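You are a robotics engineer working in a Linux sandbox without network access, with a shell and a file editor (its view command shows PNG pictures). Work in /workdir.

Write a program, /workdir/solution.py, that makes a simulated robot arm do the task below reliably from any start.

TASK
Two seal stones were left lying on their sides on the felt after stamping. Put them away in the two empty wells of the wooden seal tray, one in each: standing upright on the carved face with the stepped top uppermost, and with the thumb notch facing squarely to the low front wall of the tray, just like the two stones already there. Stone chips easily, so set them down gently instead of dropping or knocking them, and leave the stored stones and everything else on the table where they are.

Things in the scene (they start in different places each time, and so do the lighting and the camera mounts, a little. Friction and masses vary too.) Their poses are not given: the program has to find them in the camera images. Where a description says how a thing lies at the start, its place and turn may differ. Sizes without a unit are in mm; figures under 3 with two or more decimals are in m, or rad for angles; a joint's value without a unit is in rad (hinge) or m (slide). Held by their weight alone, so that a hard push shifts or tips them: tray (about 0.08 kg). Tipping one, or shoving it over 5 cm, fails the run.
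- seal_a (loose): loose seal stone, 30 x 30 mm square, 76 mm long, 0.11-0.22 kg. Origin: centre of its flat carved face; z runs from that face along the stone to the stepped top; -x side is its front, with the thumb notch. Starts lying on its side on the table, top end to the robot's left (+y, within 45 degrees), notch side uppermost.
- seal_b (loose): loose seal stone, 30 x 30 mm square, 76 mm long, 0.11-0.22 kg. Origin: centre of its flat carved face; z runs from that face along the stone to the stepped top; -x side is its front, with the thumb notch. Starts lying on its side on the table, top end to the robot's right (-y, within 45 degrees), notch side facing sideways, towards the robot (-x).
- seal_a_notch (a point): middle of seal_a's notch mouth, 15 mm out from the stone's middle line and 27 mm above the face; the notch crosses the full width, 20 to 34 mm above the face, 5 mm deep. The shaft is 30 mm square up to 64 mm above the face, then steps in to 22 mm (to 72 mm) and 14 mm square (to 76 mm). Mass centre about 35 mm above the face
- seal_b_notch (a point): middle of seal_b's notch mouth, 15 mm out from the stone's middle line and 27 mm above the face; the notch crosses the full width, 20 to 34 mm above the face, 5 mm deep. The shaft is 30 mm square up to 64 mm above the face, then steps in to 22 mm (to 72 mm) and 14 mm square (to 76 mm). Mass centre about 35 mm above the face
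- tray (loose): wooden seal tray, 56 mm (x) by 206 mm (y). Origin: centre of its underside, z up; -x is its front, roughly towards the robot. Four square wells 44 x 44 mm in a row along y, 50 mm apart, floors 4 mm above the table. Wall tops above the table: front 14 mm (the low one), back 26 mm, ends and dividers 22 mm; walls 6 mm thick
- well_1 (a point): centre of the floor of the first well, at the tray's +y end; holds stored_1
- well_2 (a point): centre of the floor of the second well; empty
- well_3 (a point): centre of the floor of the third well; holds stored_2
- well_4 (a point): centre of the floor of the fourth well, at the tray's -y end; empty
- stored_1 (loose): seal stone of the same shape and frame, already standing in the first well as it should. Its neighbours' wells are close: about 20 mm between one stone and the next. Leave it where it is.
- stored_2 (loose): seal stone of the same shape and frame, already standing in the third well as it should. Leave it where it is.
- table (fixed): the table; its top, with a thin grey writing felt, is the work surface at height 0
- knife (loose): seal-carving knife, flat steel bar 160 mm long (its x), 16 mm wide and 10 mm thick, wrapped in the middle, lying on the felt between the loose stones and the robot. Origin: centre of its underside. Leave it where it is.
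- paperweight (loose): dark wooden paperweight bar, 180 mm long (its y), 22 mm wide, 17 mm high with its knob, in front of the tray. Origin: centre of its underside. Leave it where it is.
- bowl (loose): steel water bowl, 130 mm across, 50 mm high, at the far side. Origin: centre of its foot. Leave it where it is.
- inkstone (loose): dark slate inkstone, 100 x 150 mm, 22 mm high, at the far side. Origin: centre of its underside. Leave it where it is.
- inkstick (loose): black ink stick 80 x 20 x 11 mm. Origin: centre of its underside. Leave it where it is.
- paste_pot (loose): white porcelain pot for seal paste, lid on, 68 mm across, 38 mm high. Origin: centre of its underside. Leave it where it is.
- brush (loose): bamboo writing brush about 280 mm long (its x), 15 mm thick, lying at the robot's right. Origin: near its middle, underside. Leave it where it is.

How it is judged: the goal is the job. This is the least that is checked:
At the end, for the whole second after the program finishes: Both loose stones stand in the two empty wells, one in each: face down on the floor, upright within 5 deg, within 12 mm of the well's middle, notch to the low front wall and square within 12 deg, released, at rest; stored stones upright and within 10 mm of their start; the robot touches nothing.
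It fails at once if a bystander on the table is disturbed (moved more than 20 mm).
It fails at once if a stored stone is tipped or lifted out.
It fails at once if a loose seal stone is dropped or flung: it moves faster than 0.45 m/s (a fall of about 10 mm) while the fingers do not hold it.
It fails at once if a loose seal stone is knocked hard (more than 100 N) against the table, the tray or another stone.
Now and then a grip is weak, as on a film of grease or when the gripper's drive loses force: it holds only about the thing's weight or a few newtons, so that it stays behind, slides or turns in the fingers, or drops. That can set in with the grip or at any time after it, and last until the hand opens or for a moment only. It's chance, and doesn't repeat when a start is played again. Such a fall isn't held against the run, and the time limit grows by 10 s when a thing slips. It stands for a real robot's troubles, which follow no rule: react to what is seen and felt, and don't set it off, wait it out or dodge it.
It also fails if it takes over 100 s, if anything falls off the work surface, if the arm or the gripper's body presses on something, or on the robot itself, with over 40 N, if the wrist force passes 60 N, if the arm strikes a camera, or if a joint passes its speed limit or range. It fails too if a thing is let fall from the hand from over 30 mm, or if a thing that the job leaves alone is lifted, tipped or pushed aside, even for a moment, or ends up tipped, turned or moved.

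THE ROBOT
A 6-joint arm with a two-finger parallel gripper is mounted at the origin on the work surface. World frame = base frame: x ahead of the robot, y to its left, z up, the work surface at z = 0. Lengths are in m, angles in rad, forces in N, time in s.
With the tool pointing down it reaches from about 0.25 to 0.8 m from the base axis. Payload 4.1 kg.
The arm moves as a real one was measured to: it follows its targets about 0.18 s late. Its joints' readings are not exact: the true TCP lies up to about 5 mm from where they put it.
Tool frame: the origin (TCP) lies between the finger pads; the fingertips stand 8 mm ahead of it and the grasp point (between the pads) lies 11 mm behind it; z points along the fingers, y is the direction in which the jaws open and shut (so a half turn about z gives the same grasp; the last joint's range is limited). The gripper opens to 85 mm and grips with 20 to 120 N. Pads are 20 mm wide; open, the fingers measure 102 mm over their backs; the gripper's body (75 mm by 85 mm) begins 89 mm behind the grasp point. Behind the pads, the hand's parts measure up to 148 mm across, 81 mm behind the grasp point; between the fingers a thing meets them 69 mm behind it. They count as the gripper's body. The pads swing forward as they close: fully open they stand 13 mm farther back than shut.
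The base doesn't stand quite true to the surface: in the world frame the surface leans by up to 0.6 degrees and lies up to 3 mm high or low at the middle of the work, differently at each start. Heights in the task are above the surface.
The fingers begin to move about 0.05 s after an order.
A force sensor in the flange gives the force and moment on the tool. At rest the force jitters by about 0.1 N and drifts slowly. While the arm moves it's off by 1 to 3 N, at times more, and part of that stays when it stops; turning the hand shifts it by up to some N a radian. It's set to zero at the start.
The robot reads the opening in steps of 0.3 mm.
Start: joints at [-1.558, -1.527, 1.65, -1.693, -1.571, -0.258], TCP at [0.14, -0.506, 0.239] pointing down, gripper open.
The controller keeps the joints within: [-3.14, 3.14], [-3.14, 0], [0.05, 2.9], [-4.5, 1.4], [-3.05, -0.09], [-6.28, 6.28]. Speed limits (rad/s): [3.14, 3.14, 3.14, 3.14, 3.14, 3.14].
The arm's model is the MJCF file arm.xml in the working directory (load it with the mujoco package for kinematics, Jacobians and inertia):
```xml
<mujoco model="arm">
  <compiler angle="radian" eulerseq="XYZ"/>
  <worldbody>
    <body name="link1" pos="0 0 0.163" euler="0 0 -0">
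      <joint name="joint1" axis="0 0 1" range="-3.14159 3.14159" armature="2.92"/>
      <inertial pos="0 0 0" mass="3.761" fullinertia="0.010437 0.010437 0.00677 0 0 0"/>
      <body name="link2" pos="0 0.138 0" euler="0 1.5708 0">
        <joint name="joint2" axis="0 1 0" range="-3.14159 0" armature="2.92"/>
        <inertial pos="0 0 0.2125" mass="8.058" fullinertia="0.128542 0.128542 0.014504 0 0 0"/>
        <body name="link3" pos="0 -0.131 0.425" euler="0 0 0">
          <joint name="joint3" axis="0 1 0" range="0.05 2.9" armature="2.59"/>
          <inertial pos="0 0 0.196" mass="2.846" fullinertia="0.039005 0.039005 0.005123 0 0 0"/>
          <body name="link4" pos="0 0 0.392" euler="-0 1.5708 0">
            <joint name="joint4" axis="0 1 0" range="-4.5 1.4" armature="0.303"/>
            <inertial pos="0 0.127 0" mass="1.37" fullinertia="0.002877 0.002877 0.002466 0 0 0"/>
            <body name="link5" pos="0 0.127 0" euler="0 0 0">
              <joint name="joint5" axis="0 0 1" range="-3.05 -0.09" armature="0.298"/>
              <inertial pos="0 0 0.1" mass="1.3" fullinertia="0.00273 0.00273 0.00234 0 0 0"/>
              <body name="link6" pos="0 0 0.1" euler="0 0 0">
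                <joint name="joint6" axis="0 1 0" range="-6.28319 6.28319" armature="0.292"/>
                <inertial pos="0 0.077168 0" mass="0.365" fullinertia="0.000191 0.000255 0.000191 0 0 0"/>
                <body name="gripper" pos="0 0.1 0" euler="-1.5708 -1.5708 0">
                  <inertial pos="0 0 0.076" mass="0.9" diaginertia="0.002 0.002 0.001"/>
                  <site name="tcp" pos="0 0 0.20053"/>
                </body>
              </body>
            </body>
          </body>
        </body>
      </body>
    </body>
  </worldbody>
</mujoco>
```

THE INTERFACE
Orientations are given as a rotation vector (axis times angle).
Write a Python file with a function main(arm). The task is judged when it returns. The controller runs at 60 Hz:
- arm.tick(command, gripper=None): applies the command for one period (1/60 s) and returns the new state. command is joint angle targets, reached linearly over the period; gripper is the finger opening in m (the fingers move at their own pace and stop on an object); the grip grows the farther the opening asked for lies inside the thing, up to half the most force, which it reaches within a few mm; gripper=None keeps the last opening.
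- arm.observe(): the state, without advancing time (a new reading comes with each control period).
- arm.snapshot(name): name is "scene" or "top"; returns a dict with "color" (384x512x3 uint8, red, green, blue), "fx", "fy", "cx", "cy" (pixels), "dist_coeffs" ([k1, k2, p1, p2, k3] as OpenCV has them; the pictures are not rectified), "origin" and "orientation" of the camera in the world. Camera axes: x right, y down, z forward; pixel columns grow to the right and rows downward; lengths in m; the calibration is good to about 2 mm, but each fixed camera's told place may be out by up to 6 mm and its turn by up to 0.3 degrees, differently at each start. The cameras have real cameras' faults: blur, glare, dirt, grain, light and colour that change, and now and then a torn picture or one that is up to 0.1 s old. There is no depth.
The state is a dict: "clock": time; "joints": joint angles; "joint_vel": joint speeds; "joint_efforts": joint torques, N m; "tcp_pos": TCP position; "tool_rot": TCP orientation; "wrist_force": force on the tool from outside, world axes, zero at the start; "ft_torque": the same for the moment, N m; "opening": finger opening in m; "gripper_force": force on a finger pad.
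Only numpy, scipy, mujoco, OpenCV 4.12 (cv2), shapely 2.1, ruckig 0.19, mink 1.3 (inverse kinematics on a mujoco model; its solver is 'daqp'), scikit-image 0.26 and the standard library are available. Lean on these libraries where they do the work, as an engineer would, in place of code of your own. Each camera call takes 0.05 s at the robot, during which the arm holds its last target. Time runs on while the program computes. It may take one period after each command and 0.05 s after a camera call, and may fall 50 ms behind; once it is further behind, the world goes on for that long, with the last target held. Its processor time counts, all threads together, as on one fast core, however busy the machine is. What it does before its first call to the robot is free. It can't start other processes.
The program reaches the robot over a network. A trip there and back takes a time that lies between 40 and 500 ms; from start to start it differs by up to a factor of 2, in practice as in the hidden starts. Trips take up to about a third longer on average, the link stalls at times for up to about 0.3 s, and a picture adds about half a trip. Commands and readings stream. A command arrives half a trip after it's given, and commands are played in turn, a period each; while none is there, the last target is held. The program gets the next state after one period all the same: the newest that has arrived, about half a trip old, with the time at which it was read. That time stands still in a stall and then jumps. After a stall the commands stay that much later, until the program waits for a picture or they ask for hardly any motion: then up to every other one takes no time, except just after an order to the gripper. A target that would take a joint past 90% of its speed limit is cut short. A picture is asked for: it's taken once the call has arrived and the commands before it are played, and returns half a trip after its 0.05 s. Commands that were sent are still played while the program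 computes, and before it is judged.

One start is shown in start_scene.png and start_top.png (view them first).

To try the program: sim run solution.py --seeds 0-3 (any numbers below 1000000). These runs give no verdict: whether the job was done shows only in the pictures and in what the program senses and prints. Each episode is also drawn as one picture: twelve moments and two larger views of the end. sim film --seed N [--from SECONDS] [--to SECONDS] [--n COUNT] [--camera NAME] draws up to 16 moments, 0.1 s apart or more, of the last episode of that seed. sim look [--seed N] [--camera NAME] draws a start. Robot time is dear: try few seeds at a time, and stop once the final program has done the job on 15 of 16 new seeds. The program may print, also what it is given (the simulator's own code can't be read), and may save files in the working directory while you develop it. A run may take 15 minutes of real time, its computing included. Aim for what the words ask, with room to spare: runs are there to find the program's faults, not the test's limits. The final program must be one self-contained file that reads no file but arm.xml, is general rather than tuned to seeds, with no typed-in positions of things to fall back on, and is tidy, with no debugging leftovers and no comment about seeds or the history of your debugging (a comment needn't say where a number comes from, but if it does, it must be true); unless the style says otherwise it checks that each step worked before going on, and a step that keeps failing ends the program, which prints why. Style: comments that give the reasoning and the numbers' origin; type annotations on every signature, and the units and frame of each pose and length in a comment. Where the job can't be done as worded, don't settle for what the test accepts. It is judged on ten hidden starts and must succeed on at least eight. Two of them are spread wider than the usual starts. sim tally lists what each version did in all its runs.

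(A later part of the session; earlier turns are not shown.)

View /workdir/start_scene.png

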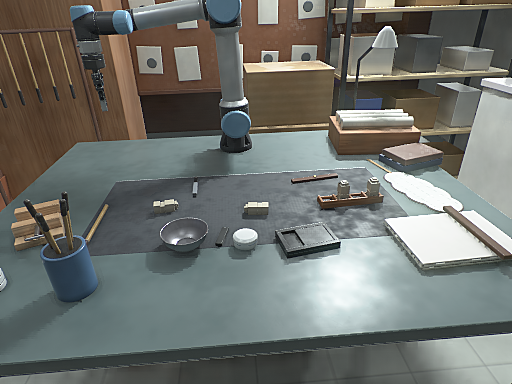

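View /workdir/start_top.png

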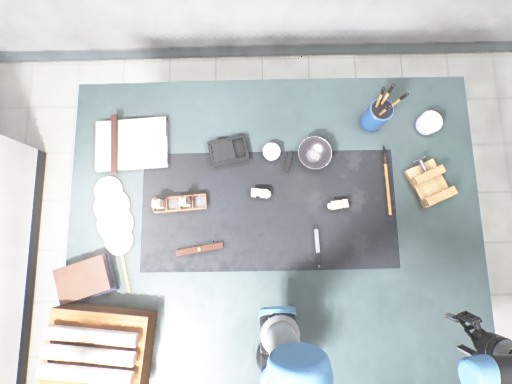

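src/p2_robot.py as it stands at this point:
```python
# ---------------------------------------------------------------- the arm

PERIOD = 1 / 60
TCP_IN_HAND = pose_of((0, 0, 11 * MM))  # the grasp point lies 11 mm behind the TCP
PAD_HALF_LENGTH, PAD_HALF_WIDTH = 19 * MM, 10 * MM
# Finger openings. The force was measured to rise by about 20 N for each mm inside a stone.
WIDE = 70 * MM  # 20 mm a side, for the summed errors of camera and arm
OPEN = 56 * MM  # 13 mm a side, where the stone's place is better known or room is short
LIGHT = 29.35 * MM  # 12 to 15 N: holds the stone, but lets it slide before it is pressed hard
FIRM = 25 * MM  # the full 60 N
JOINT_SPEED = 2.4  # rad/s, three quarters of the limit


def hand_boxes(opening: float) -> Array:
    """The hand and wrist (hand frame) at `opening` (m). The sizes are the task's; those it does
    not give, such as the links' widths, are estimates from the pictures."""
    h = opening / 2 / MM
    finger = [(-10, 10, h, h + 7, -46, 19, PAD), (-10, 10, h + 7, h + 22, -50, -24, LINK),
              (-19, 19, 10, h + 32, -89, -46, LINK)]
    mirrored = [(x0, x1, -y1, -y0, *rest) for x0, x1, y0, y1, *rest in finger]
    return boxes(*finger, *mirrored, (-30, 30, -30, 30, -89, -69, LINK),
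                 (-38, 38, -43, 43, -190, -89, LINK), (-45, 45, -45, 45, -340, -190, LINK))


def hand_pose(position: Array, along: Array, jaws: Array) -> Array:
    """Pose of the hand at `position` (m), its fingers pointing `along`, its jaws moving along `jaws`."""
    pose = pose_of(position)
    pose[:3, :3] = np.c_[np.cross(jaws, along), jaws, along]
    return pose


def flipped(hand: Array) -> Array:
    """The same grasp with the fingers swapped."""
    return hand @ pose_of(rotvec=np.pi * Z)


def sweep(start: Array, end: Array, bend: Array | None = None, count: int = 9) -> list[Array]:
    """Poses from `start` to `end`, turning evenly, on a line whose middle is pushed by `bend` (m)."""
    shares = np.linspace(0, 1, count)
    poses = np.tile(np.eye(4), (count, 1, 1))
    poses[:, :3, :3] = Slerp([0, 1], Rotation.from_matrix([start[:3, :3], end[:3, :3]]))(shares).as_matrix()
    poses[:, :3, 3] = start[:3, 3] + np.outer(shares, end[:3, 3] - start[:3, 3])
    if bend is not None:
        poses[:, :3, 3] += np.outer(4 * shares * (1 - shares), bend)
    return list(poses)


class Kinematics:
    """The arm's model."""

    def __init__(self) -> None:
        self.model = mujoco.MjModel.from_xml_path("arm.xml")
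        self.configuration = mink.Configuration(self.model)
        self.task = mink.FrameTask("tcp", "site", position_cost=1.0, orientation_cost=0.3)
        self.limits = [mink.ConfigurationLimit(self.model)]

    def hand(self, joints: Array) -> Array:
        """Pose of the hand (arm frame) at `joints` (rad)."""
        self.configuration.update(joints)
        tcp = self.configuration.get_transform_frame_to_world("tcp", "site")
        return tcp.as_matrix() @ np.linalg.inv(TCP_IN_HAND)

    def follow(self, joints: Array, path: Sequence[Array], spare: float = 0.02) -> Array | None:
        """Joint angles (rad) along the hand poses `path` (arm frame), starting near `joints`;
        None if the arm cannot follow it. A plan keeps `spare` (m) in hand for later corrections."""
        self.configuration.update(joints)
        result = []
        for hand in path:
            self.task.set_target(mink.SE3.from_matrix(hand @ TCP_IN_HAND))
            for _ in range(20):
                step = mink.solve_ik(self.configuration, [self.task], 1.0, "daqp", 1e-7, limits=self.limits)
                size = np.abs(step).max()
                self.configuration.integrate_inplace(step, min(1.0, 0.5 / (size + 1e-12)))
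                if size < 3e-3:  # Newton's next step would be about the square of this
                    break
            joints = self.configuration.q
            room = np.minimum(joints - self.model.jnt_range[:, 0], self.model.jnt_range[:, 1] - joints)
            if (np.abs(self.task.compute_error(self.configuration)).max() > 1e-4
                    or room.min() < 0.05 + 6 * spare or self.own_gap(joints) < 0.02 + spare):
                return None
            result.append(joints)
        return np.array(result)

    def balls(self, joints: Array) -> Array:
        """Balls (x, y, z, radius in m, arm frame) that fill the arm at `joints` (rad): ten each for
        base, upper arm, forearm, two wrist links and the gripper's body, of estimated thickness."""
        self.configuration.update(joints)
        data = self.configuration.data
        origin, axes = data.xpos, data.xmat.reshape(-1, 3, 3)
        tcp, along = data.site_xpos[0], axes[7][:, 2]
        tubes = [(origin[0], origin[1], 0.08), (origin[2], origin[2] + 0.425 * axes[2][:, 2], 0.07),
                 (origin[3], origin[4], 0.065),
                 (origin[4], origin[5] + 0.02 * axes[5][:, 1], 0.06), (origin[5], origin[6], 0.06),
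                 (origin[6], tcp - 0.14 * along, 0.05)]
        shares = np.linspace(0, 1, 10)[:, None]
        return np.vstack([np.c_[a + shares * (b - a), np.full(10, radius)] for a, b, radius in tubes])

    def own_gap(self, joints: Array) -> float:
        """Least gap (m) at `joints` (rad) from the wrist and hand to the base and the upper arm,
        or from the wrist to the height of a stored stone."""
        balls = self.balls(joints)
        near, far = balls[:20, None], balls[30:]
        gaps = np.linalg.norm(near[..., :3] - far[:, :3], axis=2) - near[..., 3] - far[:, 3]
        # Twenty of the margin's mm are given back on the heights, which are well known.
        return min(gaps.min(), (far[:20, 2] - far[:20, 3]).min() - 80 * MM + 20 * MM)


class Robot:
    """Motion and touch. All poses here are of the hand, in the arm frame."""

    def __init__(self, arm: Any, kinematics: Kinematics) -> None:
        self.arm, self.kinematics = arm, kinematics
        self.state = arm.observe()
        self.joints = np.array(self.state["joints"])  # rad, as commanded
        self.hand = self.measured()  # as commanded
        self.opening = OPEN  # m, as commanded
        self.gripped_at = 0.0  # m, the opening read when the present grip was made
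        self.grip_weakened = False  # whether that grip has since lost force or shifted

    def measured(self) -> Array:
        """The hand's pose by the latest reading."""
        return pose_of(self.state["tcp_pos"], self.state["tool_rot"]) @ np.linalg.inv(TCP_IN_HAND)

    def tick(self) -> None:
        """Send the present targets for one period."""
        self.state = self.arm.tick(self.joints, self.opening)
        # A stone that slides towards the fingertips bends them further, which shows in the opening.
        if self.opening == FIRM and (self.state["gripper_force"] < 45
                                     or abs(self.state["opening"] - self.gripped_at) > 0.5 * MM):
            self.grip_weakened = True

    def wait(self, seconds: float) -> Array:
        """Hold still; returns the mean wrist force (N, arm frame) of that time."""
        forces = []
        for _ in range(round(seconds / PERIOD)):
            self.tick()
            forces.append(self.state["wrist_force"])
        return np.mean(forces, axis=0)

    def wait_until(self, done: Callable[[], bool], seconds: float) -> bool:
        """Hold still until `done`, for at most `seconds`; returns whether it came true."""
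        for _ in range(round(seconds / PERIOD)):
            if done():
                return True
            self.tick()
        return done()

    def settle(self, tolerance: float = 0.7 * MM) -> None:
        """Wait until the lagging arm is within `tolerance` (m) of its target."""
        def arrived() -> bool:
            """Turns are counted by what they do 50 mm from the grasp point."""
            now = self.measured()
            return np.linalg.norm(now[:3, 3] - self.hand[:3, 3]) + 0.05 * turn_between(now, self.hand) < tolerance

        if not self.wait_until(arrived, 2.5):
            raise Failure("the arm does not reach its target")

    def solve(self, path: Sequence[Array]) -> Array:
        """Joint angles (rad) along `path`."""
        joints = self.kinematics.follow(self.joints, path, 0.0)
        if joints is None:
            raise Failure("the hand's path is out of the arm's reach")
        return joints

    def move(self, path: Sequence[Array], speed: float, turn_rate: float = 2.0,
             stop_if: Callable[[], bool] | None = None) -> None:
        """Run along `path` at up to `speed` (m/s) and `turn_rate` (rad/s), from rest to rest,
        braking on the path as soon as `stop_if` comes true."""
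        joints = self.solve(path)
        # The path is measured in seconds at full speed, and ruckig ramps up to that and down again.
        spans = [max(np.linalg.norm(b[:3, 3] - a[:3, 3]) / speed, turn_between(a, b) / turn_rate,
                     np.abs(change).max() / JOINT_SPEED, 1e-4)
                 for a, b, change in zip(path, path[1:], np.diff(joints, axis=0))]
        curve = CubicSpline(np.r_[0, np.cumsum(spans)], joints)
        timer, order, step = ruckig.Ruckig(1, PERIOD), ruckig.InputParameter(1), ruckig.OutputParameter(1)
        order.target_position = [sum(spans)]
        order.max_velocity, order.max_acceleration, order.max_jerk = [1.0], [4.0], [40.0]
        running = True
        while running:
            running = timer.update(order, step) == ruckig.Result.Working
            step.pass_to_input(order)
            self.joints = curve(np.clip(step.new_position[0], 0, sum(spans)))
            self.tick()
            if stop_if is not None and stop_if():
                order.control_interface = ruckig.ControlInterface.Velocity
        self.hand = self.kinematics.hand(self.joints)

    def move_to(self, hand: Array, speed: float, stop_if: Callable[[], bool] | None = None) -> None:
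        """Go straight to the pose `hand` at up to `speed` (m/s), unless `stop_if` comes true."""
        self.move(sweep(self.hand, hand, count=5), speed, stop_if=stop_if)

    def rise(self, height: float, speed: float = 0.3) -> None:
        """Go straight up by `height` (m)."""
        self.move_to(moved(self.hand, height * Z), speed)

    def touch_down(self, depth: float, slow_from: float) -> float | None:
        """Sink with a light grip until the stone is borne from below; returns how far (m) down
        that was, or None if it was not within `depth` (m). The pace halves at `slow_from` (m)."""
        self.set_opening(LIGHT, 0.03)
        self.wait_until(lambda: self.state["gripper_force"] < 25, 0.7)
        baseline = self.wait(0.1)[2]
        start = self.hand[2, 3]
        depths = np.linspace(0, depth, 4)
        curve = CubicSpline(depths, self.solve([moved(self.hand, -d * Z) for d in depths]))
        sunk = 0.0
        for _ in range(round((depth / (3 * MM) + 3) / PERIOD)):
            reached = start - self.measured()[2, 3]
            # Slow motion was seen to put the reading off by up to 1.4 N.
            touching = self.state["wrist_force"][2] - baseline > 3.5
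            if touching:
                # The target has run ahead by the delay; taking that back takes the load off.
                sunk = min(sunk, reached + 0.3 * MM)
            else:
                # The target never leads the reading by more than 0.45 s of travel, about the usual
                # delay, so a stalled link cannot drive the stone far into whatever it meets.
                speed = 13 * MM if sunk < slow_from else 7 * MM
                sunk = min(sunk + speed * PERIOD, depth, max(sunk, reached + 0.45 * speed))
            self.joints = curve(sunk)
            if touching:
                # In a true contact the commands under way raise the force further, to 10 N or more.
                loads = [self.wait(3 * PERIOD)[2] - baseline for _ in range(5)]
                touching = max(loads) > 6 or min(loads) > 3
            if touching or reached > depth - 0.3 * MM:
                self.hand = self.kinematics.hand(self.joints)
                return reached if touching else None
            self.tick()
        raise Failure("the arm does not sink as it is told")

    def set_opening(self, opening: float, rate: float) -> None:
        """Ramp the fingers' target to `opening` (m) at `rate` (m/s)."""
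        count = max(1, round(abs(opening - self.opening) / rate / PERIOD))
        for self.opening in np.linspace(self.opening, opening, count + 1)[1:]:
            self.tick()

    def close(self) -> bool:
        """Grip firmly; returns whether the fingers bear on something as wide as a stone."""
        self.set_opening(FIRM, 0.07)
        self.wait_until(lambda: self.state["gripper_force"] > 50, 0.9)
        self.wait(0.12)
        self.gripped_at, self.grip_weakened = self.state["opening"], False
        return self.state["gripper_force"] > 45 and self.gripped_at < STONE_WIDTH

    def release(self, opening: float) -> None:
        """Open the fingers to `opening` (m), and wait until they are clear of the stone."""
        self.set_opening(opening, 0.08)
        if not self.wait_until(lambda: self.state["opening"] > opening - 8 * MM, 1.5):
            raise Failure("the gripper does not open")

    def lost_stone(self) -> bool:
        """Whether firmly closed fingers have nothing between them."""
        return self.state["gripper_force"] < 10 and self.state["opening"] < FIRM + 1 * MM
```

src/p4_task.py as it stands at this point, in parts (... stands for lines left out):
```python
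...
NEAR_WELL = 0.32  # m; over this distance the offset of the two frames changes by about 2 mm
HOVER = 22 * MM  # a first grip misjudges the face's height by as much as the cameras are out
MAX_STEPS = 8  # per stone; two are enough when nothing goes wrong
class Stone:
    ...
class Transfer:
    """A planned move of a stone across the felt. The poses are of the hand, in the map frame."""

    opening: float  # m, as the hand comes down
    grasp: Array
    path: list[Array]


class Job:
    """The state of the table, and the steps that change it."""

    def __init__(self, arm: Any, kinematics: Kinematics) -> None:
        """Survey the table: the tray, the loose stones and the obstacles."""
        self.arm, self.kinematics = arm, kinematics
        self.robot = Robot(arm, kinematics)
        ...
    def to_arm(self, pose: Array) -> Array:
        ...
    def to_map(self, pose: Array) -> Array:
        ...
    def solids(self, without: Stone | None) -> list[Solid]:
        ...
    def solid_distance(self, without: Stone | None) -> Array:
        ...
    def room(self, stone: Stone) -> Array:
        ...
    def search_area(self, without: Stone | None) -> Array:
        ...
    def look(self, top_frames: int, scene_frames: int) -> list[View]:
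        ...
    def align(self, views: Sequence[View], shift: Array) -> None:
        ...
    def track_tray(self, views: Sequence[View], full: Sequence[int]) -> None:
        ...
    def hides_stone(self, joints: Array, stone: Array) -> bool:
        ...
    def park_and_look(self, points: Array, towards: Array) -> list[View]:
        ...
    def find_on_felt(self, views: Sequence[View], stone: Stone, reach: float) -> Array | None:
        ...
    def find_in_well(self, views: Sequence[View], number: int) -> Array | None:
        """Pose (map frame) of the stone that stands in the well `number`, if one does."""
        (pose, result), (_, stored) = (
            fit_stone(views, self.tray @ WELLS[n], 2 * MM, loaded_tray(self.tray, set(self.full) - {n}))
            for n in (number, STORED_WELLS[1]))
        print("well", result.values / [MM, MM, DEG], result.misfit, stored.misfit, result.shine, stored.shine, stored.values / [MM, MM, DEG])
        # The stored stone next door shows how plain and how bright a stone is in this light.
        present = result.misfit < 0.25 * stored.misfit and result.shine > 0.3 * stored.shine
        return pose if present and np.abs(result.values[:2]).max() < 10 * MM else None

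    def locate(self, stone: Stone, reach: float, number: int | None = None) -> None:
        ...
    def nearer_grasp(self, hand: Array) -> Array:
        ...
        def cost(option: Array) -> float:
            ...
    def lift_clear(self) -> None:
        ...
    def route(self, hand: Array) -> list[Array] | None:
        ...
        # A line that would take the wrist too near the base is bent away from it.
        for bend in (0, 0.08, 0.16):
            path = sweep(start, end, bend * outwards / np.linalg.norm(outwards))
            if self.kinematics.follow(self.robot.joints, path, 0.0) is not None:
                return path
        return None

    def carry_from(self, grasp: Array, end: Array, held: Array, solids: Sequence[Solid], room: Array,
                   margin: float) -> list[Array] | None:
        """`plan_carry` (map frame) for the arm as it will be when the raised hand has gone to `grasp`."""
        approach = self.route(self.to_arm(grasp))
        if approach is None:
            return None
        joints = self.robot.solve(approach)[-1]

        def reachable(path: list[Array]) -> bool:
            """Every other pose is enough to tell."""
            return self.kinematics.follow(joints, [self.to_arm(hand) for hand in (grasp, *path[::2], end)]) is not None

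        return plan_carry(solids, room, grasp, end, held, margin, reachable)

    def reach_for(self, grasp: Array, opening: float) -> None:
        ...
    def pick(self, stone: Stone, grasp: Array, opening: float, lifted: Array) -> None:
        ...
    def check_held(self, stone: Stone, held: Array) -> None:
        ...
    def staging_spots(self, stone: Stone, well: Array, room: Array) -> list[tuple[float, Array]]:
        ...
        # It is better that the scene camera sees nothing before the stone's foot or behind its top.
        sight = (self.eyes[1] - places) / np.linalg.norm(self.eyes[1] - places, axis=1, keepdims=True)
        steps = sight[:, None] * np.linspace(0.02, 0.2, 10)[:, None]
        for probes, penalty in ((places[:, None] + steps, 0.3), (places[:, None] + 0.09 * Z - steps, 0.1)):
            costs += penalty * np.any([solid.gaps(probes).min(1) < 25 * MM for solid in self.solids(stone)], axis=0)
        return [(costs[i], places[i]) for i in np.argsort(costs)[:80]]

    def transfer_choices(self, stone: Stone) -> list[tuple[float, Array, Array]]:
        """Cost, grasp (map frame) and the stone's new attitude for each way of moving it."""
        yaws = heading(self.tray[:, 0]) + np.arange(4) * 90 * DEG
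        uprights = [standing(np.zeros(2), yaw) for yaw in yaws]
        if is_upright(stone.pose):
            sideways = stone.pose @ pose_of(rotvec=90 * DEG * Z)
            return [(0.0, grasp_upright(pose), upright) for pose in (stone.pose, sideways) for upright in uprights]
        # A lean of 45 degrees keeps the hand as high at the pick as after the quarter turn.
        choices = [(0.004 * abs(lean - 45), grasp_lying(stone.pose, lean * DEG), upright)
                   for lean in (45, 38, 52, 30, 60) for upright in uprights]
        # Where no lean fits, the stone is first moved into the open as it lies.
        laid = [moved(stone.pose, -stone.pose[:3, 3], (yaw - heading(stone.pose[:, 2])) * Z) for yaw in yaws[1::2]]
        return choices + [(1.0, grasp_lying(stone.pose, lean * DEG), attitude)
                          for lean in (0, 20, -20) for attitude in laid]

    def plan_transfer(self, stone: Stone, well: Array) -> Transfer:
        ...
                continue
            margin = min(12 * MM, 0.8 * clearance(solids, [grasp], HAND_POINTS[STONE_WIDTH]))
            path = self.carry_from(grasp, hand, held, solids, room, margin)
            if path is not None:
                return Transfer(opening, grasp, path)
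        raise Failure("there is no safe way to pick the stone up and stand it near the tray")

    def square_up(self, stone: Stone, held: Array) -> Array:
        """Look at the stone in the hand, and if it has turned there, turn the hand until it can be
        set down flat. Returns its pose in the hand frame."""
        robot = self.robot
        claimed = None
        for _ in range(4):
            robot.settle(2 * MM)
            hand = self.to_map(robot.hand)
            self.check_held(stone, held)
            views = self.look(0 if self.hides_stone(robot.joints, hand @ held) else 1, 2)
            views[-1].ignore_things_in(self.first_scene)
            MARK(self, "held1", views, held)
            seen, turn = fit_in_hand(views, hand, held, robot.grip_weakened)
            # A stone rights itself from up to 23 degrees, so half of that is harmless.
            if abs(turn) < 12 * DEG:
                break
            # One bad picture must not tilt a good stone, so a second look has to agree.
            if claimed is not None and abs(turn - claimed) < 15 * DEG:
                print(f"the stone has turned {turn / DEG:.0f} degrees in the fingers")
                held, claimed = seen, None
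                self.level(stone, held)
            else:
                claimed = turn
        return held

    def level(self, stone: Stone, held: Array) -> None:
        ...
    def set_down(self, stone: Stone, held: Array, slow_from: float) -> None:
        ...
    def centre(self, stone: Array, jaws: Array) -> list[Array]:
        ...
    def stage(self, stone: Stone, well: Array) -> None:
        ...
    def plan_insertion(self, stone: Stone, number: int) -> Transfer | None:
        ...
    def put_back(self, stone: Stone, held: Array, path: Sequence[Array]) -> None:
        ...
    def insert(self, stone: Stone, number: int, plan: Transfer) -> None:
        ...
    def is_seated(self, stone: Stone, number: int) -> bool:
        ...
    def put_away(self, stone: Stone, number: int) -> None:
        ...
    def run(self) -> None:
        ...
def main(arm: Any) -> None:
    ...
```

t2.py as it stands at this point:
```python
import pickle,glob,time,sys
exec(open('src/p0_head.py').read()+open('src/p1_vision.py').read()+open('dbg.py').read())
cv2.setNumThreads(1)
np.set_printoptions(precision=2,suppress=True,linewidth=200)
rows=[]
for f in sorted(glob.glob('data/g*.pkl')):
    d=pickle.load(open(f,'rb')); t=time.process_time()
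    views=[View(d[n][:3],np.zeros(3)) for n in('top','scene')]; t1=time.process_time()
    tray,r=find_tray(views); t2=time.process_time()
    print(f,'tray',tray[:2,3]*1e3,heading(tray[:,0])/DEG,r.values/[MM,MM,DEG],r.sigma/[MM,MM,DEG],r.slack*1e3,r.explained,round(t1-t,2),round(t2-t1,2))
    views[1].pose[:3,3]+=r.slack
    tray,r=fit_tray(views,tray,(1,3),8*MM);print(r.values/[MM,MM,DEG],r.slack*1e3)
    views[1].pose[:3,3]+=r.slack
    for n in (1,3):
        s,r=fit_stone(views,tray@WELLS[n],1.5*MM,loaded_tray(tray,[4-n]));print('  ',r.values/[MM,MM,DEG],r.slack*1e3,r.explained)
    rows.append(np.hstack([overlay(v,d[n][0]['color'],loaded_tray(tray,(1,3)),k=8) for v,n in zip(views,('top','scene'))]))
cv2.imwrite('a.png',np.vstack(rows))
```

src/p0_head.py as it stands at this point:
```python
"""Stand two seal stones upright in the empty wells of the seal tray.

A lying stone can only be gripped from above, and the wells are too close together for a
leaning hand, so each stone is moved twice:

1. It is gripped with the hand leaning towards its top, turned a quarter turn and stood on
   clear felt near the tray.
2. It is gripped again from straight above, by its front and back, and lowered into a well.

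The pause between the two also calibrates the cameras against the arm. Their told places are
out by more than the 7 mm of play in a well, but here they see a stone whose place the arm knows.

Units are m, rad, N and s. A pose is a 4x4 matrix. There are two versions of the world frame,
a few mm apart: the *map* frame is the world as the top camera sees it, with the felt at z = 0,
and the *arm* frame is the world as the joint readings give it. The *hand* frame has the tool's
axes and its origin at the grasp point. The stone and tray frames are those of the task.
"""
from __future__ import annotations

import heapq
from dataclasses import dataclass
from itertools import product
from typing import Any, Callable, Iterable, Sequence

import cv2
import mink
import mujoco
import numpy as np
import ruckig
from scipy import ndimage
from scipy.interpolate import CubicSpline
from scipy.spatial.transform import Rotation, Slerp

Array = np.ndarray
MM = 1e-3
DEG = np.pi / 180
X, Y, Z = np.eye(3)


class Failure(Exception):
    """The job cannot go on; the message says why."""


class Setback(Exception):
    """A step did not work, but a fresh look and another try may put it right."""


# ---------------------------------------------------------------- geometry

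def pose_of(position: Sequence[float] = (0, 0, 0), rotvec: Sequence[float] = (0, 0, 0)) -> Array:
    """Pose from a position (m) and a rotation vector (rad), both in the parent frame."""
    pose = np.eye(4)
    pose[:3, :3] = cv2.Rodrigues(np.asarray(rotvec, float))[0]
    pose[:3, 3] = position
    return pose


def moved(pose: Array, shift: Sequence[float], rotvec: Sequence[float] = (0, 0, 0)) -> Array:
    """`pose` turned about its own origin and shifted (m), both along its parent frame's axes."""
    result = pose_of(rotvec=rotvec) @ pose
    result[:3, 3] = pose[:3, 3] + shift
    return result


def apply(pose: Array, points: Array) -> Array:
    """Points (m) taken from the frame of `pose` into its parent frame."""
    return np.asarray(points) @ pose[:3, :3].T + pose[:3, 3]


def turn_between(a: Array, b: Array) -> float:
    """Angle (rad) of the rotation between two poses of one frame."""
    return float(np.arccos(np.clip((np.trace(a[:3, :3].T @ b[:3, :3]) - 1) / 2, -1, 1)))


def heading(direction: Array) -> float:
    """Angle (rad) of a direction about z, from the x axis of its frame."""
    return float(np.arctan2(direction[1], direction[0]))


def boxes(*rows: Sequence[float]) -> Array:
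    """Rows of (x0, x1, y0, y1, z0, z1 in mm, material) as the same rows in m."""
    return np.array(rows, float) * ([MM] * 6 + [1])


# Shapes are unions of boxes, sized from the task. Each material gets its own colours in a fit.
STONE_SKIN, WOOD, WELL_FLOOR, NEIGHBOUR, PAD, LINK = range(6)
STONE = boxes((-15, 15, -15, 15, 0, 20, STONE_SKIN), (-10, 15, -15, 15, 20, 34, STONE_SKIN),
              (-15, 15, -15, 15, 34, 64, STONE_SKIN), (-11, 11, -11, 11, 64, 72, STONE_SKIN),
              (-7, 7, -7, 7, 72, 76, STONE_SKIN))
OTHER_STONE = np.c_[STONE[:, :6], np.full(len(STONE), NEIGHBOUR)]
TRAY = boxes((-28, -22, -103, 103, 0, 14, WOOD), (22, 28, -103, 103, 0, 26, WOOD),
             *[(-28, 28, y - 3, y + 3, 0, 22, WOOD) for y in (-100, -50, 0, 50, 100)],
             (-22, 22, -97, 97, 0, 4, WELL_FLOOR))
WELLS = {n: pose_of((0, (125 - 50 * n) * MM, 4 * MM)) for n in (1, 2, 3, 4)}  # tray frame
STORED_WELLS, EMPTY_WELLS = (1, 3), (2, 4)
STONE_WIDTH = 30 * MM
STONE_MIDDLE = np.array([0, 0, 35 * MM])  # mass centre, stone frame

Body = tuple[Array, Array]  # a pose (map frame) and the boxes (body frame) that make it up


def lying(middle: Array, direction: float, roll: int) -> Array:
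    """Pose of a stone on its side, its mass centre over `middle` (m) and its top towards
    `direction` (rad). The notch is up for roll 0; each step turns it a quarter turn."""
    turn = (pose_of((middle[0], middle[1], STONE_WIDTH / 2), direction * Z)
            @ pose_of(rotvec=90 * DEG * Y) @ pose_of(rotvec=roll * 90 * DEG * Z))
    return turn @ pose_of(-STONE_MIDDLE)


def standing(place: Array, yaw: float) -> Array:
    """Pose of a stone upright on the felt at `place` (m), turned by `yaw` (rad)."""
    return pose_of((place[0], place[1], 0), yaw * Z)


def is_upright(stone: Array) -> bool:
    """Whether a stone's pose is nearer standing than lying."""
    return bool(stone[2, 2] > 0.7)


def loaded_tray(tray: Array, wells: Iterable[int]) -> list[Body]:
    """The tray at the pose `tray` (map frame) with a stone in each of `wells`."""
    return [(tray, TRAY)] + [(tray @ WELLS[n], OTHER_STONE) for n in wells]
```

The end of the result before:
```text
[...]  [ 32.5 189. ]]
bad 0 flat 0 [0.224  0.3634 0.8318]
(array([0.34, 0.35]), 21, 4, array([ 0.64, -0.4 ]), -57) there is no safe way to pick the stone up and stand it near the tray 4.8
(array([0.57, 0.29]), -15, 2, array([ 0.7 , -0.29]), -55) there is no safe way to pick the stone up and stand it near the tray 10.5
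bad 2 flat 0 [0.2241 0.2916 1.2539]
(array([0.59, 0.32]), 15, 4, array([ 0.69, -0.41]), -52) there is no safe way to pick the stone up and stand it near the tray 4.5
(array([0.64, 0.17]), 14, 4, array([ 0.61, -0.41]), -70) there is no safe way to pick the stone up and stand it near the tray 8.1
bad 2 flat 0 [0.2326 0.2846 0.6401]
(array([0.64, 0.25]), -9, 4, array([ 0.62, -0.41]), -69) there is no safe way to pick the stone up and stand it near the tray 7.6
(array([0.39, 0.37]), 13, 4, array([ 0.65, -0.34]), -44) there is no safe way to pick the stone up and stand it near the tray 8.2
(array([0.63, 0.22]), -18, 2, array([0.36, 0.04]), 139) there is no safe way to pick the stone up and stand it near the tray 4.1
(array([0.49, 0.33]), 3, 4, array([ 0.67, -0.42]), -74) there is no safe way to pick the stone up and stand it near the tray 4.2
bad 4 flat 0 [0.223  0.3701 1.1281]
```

```bash
cd /workdir; cat > ed.py <<'E'
def load(f):
    global s,fn
    fn=f; s=open(f).read()
def save(): open(fn,'w').write(s)
def rep(a,b):
    global s
    assert a in s,a
    s=s.replace(a,b)
def between(a,b,new):
    global s
    i=s.index(a); j=s.index(b,i); s=s[:i]+new+s[j:]
E
python - <<'E'
exec(open('ed.py').read())
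load('src/p2_robot.py')
rep('''        or from the wrist to the height of a stored stone."""''','''        or from the wrist to a level 60 mm up, which the least gap allowed makes a stone's height."""''')
between("        # Twenty of the margin","\n\nclass Robot",'''        return min(gaps.min(), (far[:20, 2] - far[:20, 3]).min() - 60 * MM)
''')
save()
load('src/p4_task.py')
rep('''        # The stored stone next door shows how plain and how bright a stone is in this light.
        present = result.misfit < 0.25 * stored.misfit and result.shine > 0.3 * stored.shine''','''        # The stored stone next door shows how plain and how bright a stone is in this light.
        # Full wells were seen to shine with 0.9 of its brightness or more, empty ones under 0.3.
        present = result.misfit < 0.25 * stored.misfit and result.shine > 0.45 * stored.shine''')
between("    def transfer_choices","    def square_up",'''    def transfer_choices(self, stone: Stone) -> list[tuple[float, Array, list[Array]]]:
        """Cost and grasp (map frame) of each way to take the stone, with the attitudes (poses at
        the map frame's origin) in which it could then be set down."""
        yaws = heading(self.tray[:, 0]) + np.arange(4) * 90 * DEG
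        uprights = [standing(np.zeros(2), yaw) for yaw in yaws]
        if is_upright(stone.pose):
            sideways = stone.pose @ pose_of(rotvec=90 * DEG * Z)
            return [(0.0, grasp_upright(pose), uprights) for pose in (stone.pose, sideways)]
        # A lean of 45 degrees keeps the hand as high at the pick as after the quarter turn.
        choices = [(0.004 * abs(lean - 45), grasp_lying(stone.pose, lean * DEG), uprights)
                   for lean in (45, 38, 52, 30, 60)]
        # Where none of those fits, the stone is first moved into the open as it lies.
        laid = [moved(stone.pose, -stone.pose[:3, 3], (yaw - heading(stone.pose[:, 2])) * Z) for yaw in yaws[1::2]]
        return choices + [(0.8, grasp_lying(stone.pose, lean * DEG), laid) for lean in (0, 20, -20)]

    def transfer_options(self, stone: Stone, spots: Sequence[tuple[float, Array]]) -> list[Option]:
        """Every reachable grasp with room for the fingers, paired with every staging spot."""
        options, solids = [], self.solids(stone)
        for cost, grasp, attitudes in self.transfer_choices(stone):
            grasp = self.nearer_grasp(grasp)
            gaps = {opening: clearance(solids, [grasp], HAND_POINTS[opening]) for opening in (WIDE, OPEN)}
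            opening = WIDE if gaps[WIDE] > min(15 * MM, gaps[OPEN] - 2 * MM) else OPEN
            if gaps[opening] < 5 * MM or self.joints_at(grasp) is None:
                continue
            held = np.linalg.inv(grasp) @ stone.pose
            for attitude in attitudes:
                hand = attitude @ np.linalg.inv(held)
                # With the jaws across the tray the hand leans along y: the wrist stays clear of
                # the base, and the scene camera sees the stone's tilt face on.
                if abs(hand[:3, 1] @ self.tray[:3, 0]) > 0.9:
                    turns = turn_between(grasp, hand) + turn_between(attitude, self.tray)
                    total = cost + 0.04 * turns + 60 * max(0.0, 20 * MM - gaps[opening])
                    options += [Option(total + spot_cost, opening, grasp, moved(hand, place))
                                for spot_cost, place in spots]
        return options

    def plan_transfer(self, stone: Stone, well: Array) -> Transfer:
        """The best way to stand the stone near the well at `well` (m, map frame)."""
        room, solids = self.room(stone), self.solids(stone)
        queue = self.transfer_options(stone, self.staging_spots(stone, well, room))
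        heapq.heapify(queue)
        dead_ends: Counter[int] = Counter()  # per grasp, so that a hopeless one is soon given up
        while queue:
            option = heapq.heappop(queue)
            if dead_ends[id(option.grasp)] >= 120:
                continue
            held = np.linalg.inv(option.grasp) @ stone.pose
            hand = hovering(option.end, held, 0)
            regrips = [grasp_low(hand @ held, jaws) for jaws in self.tray[:3, :2].T]
            if clearance(solids, [hand, *regrips], HAND_POINTS[OPEN]) < 18 * MM:
                continue
            joints = self.kinematics.follow(self.robot.joints, [self.to_arm(hand)])
            if joints is None:
                dead_ends[id(option.grasp)] += 1
            elif not option.hidden and self.hides_stone(joints[0], hand @ held):
                heapq.heappush(queue, replace(option, cost=option.cost + 0.12, hidden=True))
            else:
                margin = min(12 * MM, 0.8 * clearance(solids, [option.grasp], HAND_POINTS[STONE_WIDTH]))
                path = self.carry_from(option.grasp, hand, held, solids, room, margin)
                if path is not None:
                    return Transfer(option.opening, option.grasp, path)
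                dead_ends[id(option.grasp)] += 30
        raise Failure("there is no safe way to pick the stone up and stand it near the tray")

''')
between("    def carry_from(","        def reachable",'''    def joints_at(self, grasp: Array) -> Array | None:
        """Joint angles (rad) once the raised hand has gone to `grasp` (map frame), if it can."""
        approach = self.route(self.to_arm(grasp))
        if approach is None:
            return None
        joints = self.kinematics.follow(self.robot.solve(approach)[-1], [approach[-1], self.to_arm(grasp)])
        return None if joints is None else joints[-1]

    def carry_from(self, grasp: Array, end: Array, held: Array, solids: Sequence[Solid], room: Array,
                   margin: float) -> list[Array] | None:
        """`plan_carry` (map frame) for the arm as it will be when the hand has gone to `grasp`."""
        joints = self.joints_at(grasp)
        if joints is None:
            return None

''')
rep("for hand in (grasp, *path[::2], end)]","for hand in (*path[::2], end)]")
rep('''class Job:''','''@dataclass(order=True)
class Option:
    """A candidate for a `Transfer`, ordered by its cost (roughly in m of extra way)."""

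    cost: float
    opening: float = field(compare=False)  # m
    grasp: Array = field(compare=False)  # the hand as it grips, map frame
    end: Array = field(compare=False)  # the hand at the staging spot, map frame
    hidden: bool = field(compare=False, default=False)  # the cost includes a blocked top view


class Job:''')
save()
load('src/p0_head.py')
rep("from dataclasses import dataclass","from collections import Counter\nfrom dataclasses import dataclass, field, replace")
save()
E
cat src/p[0-4]*.py src/spy.py > dev.py
export OMP_NUM_THREADS=1 OPENBLAS_NUM_THREADS=1; for m in start drop; do for i in 0 1 2 3; do python t8.py $i $m 30 > o$i.txt 2>&1 & done; wait; cat o[0-3].txt; done
```

```text
bad 0 flat 0 [0.2683 0.3556 0.7291]
flat (array([0.34, 0.35]), 21, 4, array([ 0.64, -0.4 ]), -57)
flat (array([0.57, 0.29]), -15, 2, array([ 0.7 , -0.29]), -55)
bad 0 flat 2 [0.2749 0.3253 0.4012]
flat (array([0.59, 0.32]), 15, 4, array([ 0.69, -0.41]), -52)
flat (array([0.64, 0.17]), 14, 4, array([ 0.61, -0.41]), -70)
bad 0 flat 2 [0.2683 0.3186 0.3825]
flat (array([0.64, 0.25]), -9, 4, array([ 0.62, -0.41]), -69)
flat (array([0.39, 0.37]), 13, 4, array([ 0.65, -0.34]), -44)
flat (array([0.63, 0.22]), -18, 2, array([0.36, 0.04]), 139)
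flat (array([0.49, 0.33]), 3, 4, array([ 0.67, -0.42]), -74)
bad 0 flat 4 [0.2641 0.3356 0.5558]
Traceback (most recent call last):
  File "/workdir/t8.py", line 34, in <module>
    job.robot.hand=moved(p.path[-1],.07*Z); job.robot.joints=job.kinematics.follow(job.robot.joints,[job.robot.hand],0)[0]
                                                             ~~~~~~~~~~~~~~~~~~~~~~~~~~~~~~~~~~~~~~~~~~~~~~~~~~~~~~~~~~^^^
TypeError: 'NoneType' object is not subscriptable
flat (array([0.57, 0.25]), -1, 2, array([0.65, 0.37]), -99)
flat (array([0.57, 0.25]), -1, 2, array([0.65, 0.37]), -99)
flat (array([0.57, 0.25]), -1, 2, array([0.65, 0.37]), -99)
noinsert (array([0.57, 0.25]), -1, 2, array([0.65, 0.37]), -99) [0.54 0.44]
flat (array([0.65, 0.24]), -12, 2, array([ 0.35, -0.04]), 151)
flat (array([0.44, 0.37]), -22, 4, array([ 0.36, -0.11]), -162)
flat (array([0.64, 0.29]), 17, 4, array([ 0.32, -0.03]), -158)
flat (array([0.39, 0.34]), -15, 2, array([0.39, 0.05]), -172)
bad 1 flat 7 [0.2525 0.2722 1.041 ]
flat (array([0.47, 0.3 ]), 6, 2, array([0.38, 0.18]), -160)
flat (array([0.45, 0.27]), 1, 2, array([0.63, 0.37]), 21)
flat (array([0.33, 0.41]), 9, 4, array([ 0.37, -0.12]), 168)
flat (array([0.36, 0.3 ]), 4, 4, array([ 0.39, -0.19]), 141)
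flat (array([0.54, 0.37]), -12, 4, array([ 0.36, -0.19]), 156)
flat (array([0.46, 0.24]), 12, 2, array([ 0.32, -0.1 ]), 116)
bad 0 flat 6 [0.2552 0.2916 0.6136]
flat (array([0.45, 0.36]), -21, 2, array([0.36, 0.06]), 146)
bad 0 flat 1 [0.255  0.2722 0.3095]
```

```bash
cd /workdir; python - <<'E'
exec(open('ed.py').read())
load('src/p4_task.py')
rep('''            regrips = [grasp_low(hand @ held, jaws) for jaws in self.tray[:3, :2].T]
''','''            regrips = ([grasp_low(hand @ held, jaws) for jaws in self.tray[:3, :2].T] if is_upright(hand @ held)
                       else [grasp_lying(hand @ held, 45 * DEG)])
''')
rep('''            joints = self.kinematics.follow(self.robot.joints, [self.to_arm(hand)])
''','''            joints = self.kinematics.follow(self.robot.joints, [self.to_arm(hand), self.to_arm(regrips[0])])
''')
save()
E
cat src/p[0-4]*.py src/spy.py > dev.py
export OMP_NUM_THREADS=1 OPENBLAS_NUM_THREADS=1; python t8.py 1 drop 30 & python t8.py 2 start 30; wait
cat > src/inject.py <<'E'

_tick=_Spy.tick
_I=dict(grips=0,n=0,last=None)
def _t(s,q,g=None):
    if g==FIRM and _I['last']!=FIRM: _I['grips']+=1; _I['n']=0
    _I['last']=g; _I['n']+=1
    if g==FIRM and _I['grips']==2 and 125<_I['n']<145: g=0.032
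    return _tick(s,q,g)
_Spy.tick=_t
E
cat dev.py src/inject.py > inj.py; sim run inj.py --seeds 3 | cut -c1-230
```

```text
flat (array([0.59, 0.32]), 15, 4, array([ 0.69, -0.41]), -52)
flat (array([0.64, 0.17]), 14, 4, array([ 0.61, -0.41]), -70)
bad 0 flat 2 [0.2869 0.3137 0.3808]
flat (array([0.57, 0.25]), -1, 2, array([0.65, 0.37]), -99)
flat (array([0.65, 0.24]), -12, 2, array([ 0.35, -0.04]), 151)
flat (array([0.44, 0.37]), -22, 4, array([ 0.36, -0.11]), -162)
flat (array([0.64, 0.29]), 17, 4, array([ 0.32, -0.03]), -158)
flat (array([0.39, 0.34]), -15, 2, array([0.39, 0.05]), -172)
bad 0 flat 5 [0.2821 0.3608 1.2681]
seed 3: ran (83.38 s, 5.66 s of it while the program computed)
  peaks (forces smoothed over 0.04 s; joint_speed as a share of its limit): {'wrist_N': 13.17, 'joint_speed': 0.76}
  printed:
    tray [0.546  0.3124] 1.963459214948686 [-1.5096 -0.0581 -1.0365] [0.8085 0.5156] [-0.0025 -0.0025  0.    ] [-0.0059  0.0031  0.    ]
    stone [ 0.4581 -0.3604  0.015 ] 101.98855125013492 [0.9292 0.7733] -487.18904335780394
    stone [0.4523 0.0965 0.015 ] -119.56150240269423 [0.9335 0.7364] -475.40685702173187
    plan 0.0 0.07 [0.5595 0.1145 0.0784] [ 0.3489  0.6151 -0.7071] [ 0.0242 -0.7067 -0.7071]
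    grip 5.9833 0.026311 58.71137752732466
    inhand False 0 -113 4 -108 [ 1.1907  9.4182 -4.1011  6.38    3.7745] [0.2097 0.2804]
    sunk 13.1 0.023265393717827647
    tray [ 0.0045  0.0256 -0.0307] [0.8015 0.5277]
    find [(True, -154, array([0.47, 0.52])), (False, -53, array([0.08, 0.33])), (False, -54, array([0.09, 0.38])), (True, -153, array([0.51, 0.51]))]
    staged 19.7417 [-0.0018  0.0008  0.    ] 1.2116022401576618 [array([-0.9994, -0.0343, -0.    ]), array([ 0.0343, -0.9994,  0.    ])]
    grip 23.2417 0.027262 59.32738017698284
    setback at 27 s: the stone slipped out of the fingers
    tray [ 0.006   0.0926 -0.127 ] [0.7772 0.481 ]
    find [(True, -22, array([ 0.56, -0.02])), (False, -31, array([0.09, 0.09])), (False, -29, array([0.09, 0.09])), (True, -112, array([0.81, 0.13])), (False, -74, array([0.62, 0.09])), (False, -76, array([0.57, 0.09])), (True, -5
    plan 27.9083 0.07 [0.34  0.28  0.082] [ 0.  0. -1.] [ 0.  0. -1.]
    grip 32.825 0.026945 59.424223394016735
    sunk 38.8833 0.023179060003717965
    tray [ 0.0112  0.0261 -0.0265] [0.8051 0.5093]
    find [(True, -124, array([0.72, 0.25])), (False, -65, array([0.13, 0.22])), (False, -63, array([0.11, 0.2 ])), (True, -122, array([0.71, 0.26]))]
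    staged 41.1 [ 0.0013 -0.001   0.    ] 4.304321768791084 [array([0.9994, 0.0343, 0.    ])]
    grip 44.925 0.026945 59.497548937797546
    sunk 50.8167 0.02211685468454387 False
    tray [-0.4434 -0.5214  0.2948] [0.8003 0.5041]
    well [-2.1583 -1.2056  1.534 ] -104.90124184741967 -142.81265079877704 120.86996798248569 142.97262647170146 [ 0.6301 -1.0102 -2.1482]
    plan 52.6833 0.07 [0.5605 0.0855 0.0784] [ 0.1469 -0.6917 -0.7071] [-0.0242  0.7067 -0.7071]
    grip 57.225 0.026311 58.467285941078444
    inhand False -1 -233 9 -214 [-3.912   6.8775 -0.3374 -3.6625  1.578 ] [0.8051 0.3564]
    sunk 65.5083 0.025062174547558096
    tray [-0.395  -0.5423  0.3784] [0.7974 0.5065]
    find [(True, -138, array([0.83, 0.41])), (False, -46, array([0.12, 0.33])), (False, -46, array([0.13, 0.37])), (True, -136, array([0.84, 0.39]))]
    staged 68.0417 [-0.0016  0.0044  0.    ] 0.8483870791583188 [array([-0.9994, -0.0343, -0.    ])]
    grip 71.775 0.027262 59.291718075983226
    sunk 78.0 0.02419986162972404 False
    tray [-0.3807 -0.9796  0.4975] [0.8166 0.508 ]
    well [ 1.0222 -2.3809  1.7768] -115.50365467615913 -123.5317779055069 125.41281912257358 135.92237912410266 [ 1.1511 -1.0163 -0.4124]
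    both stones stand in their wells
    weak [26.1] [26.2] 6
    log 3920683
seed 3 drawn, picture: /workdir/pics/film_14_3.png
1 run
```

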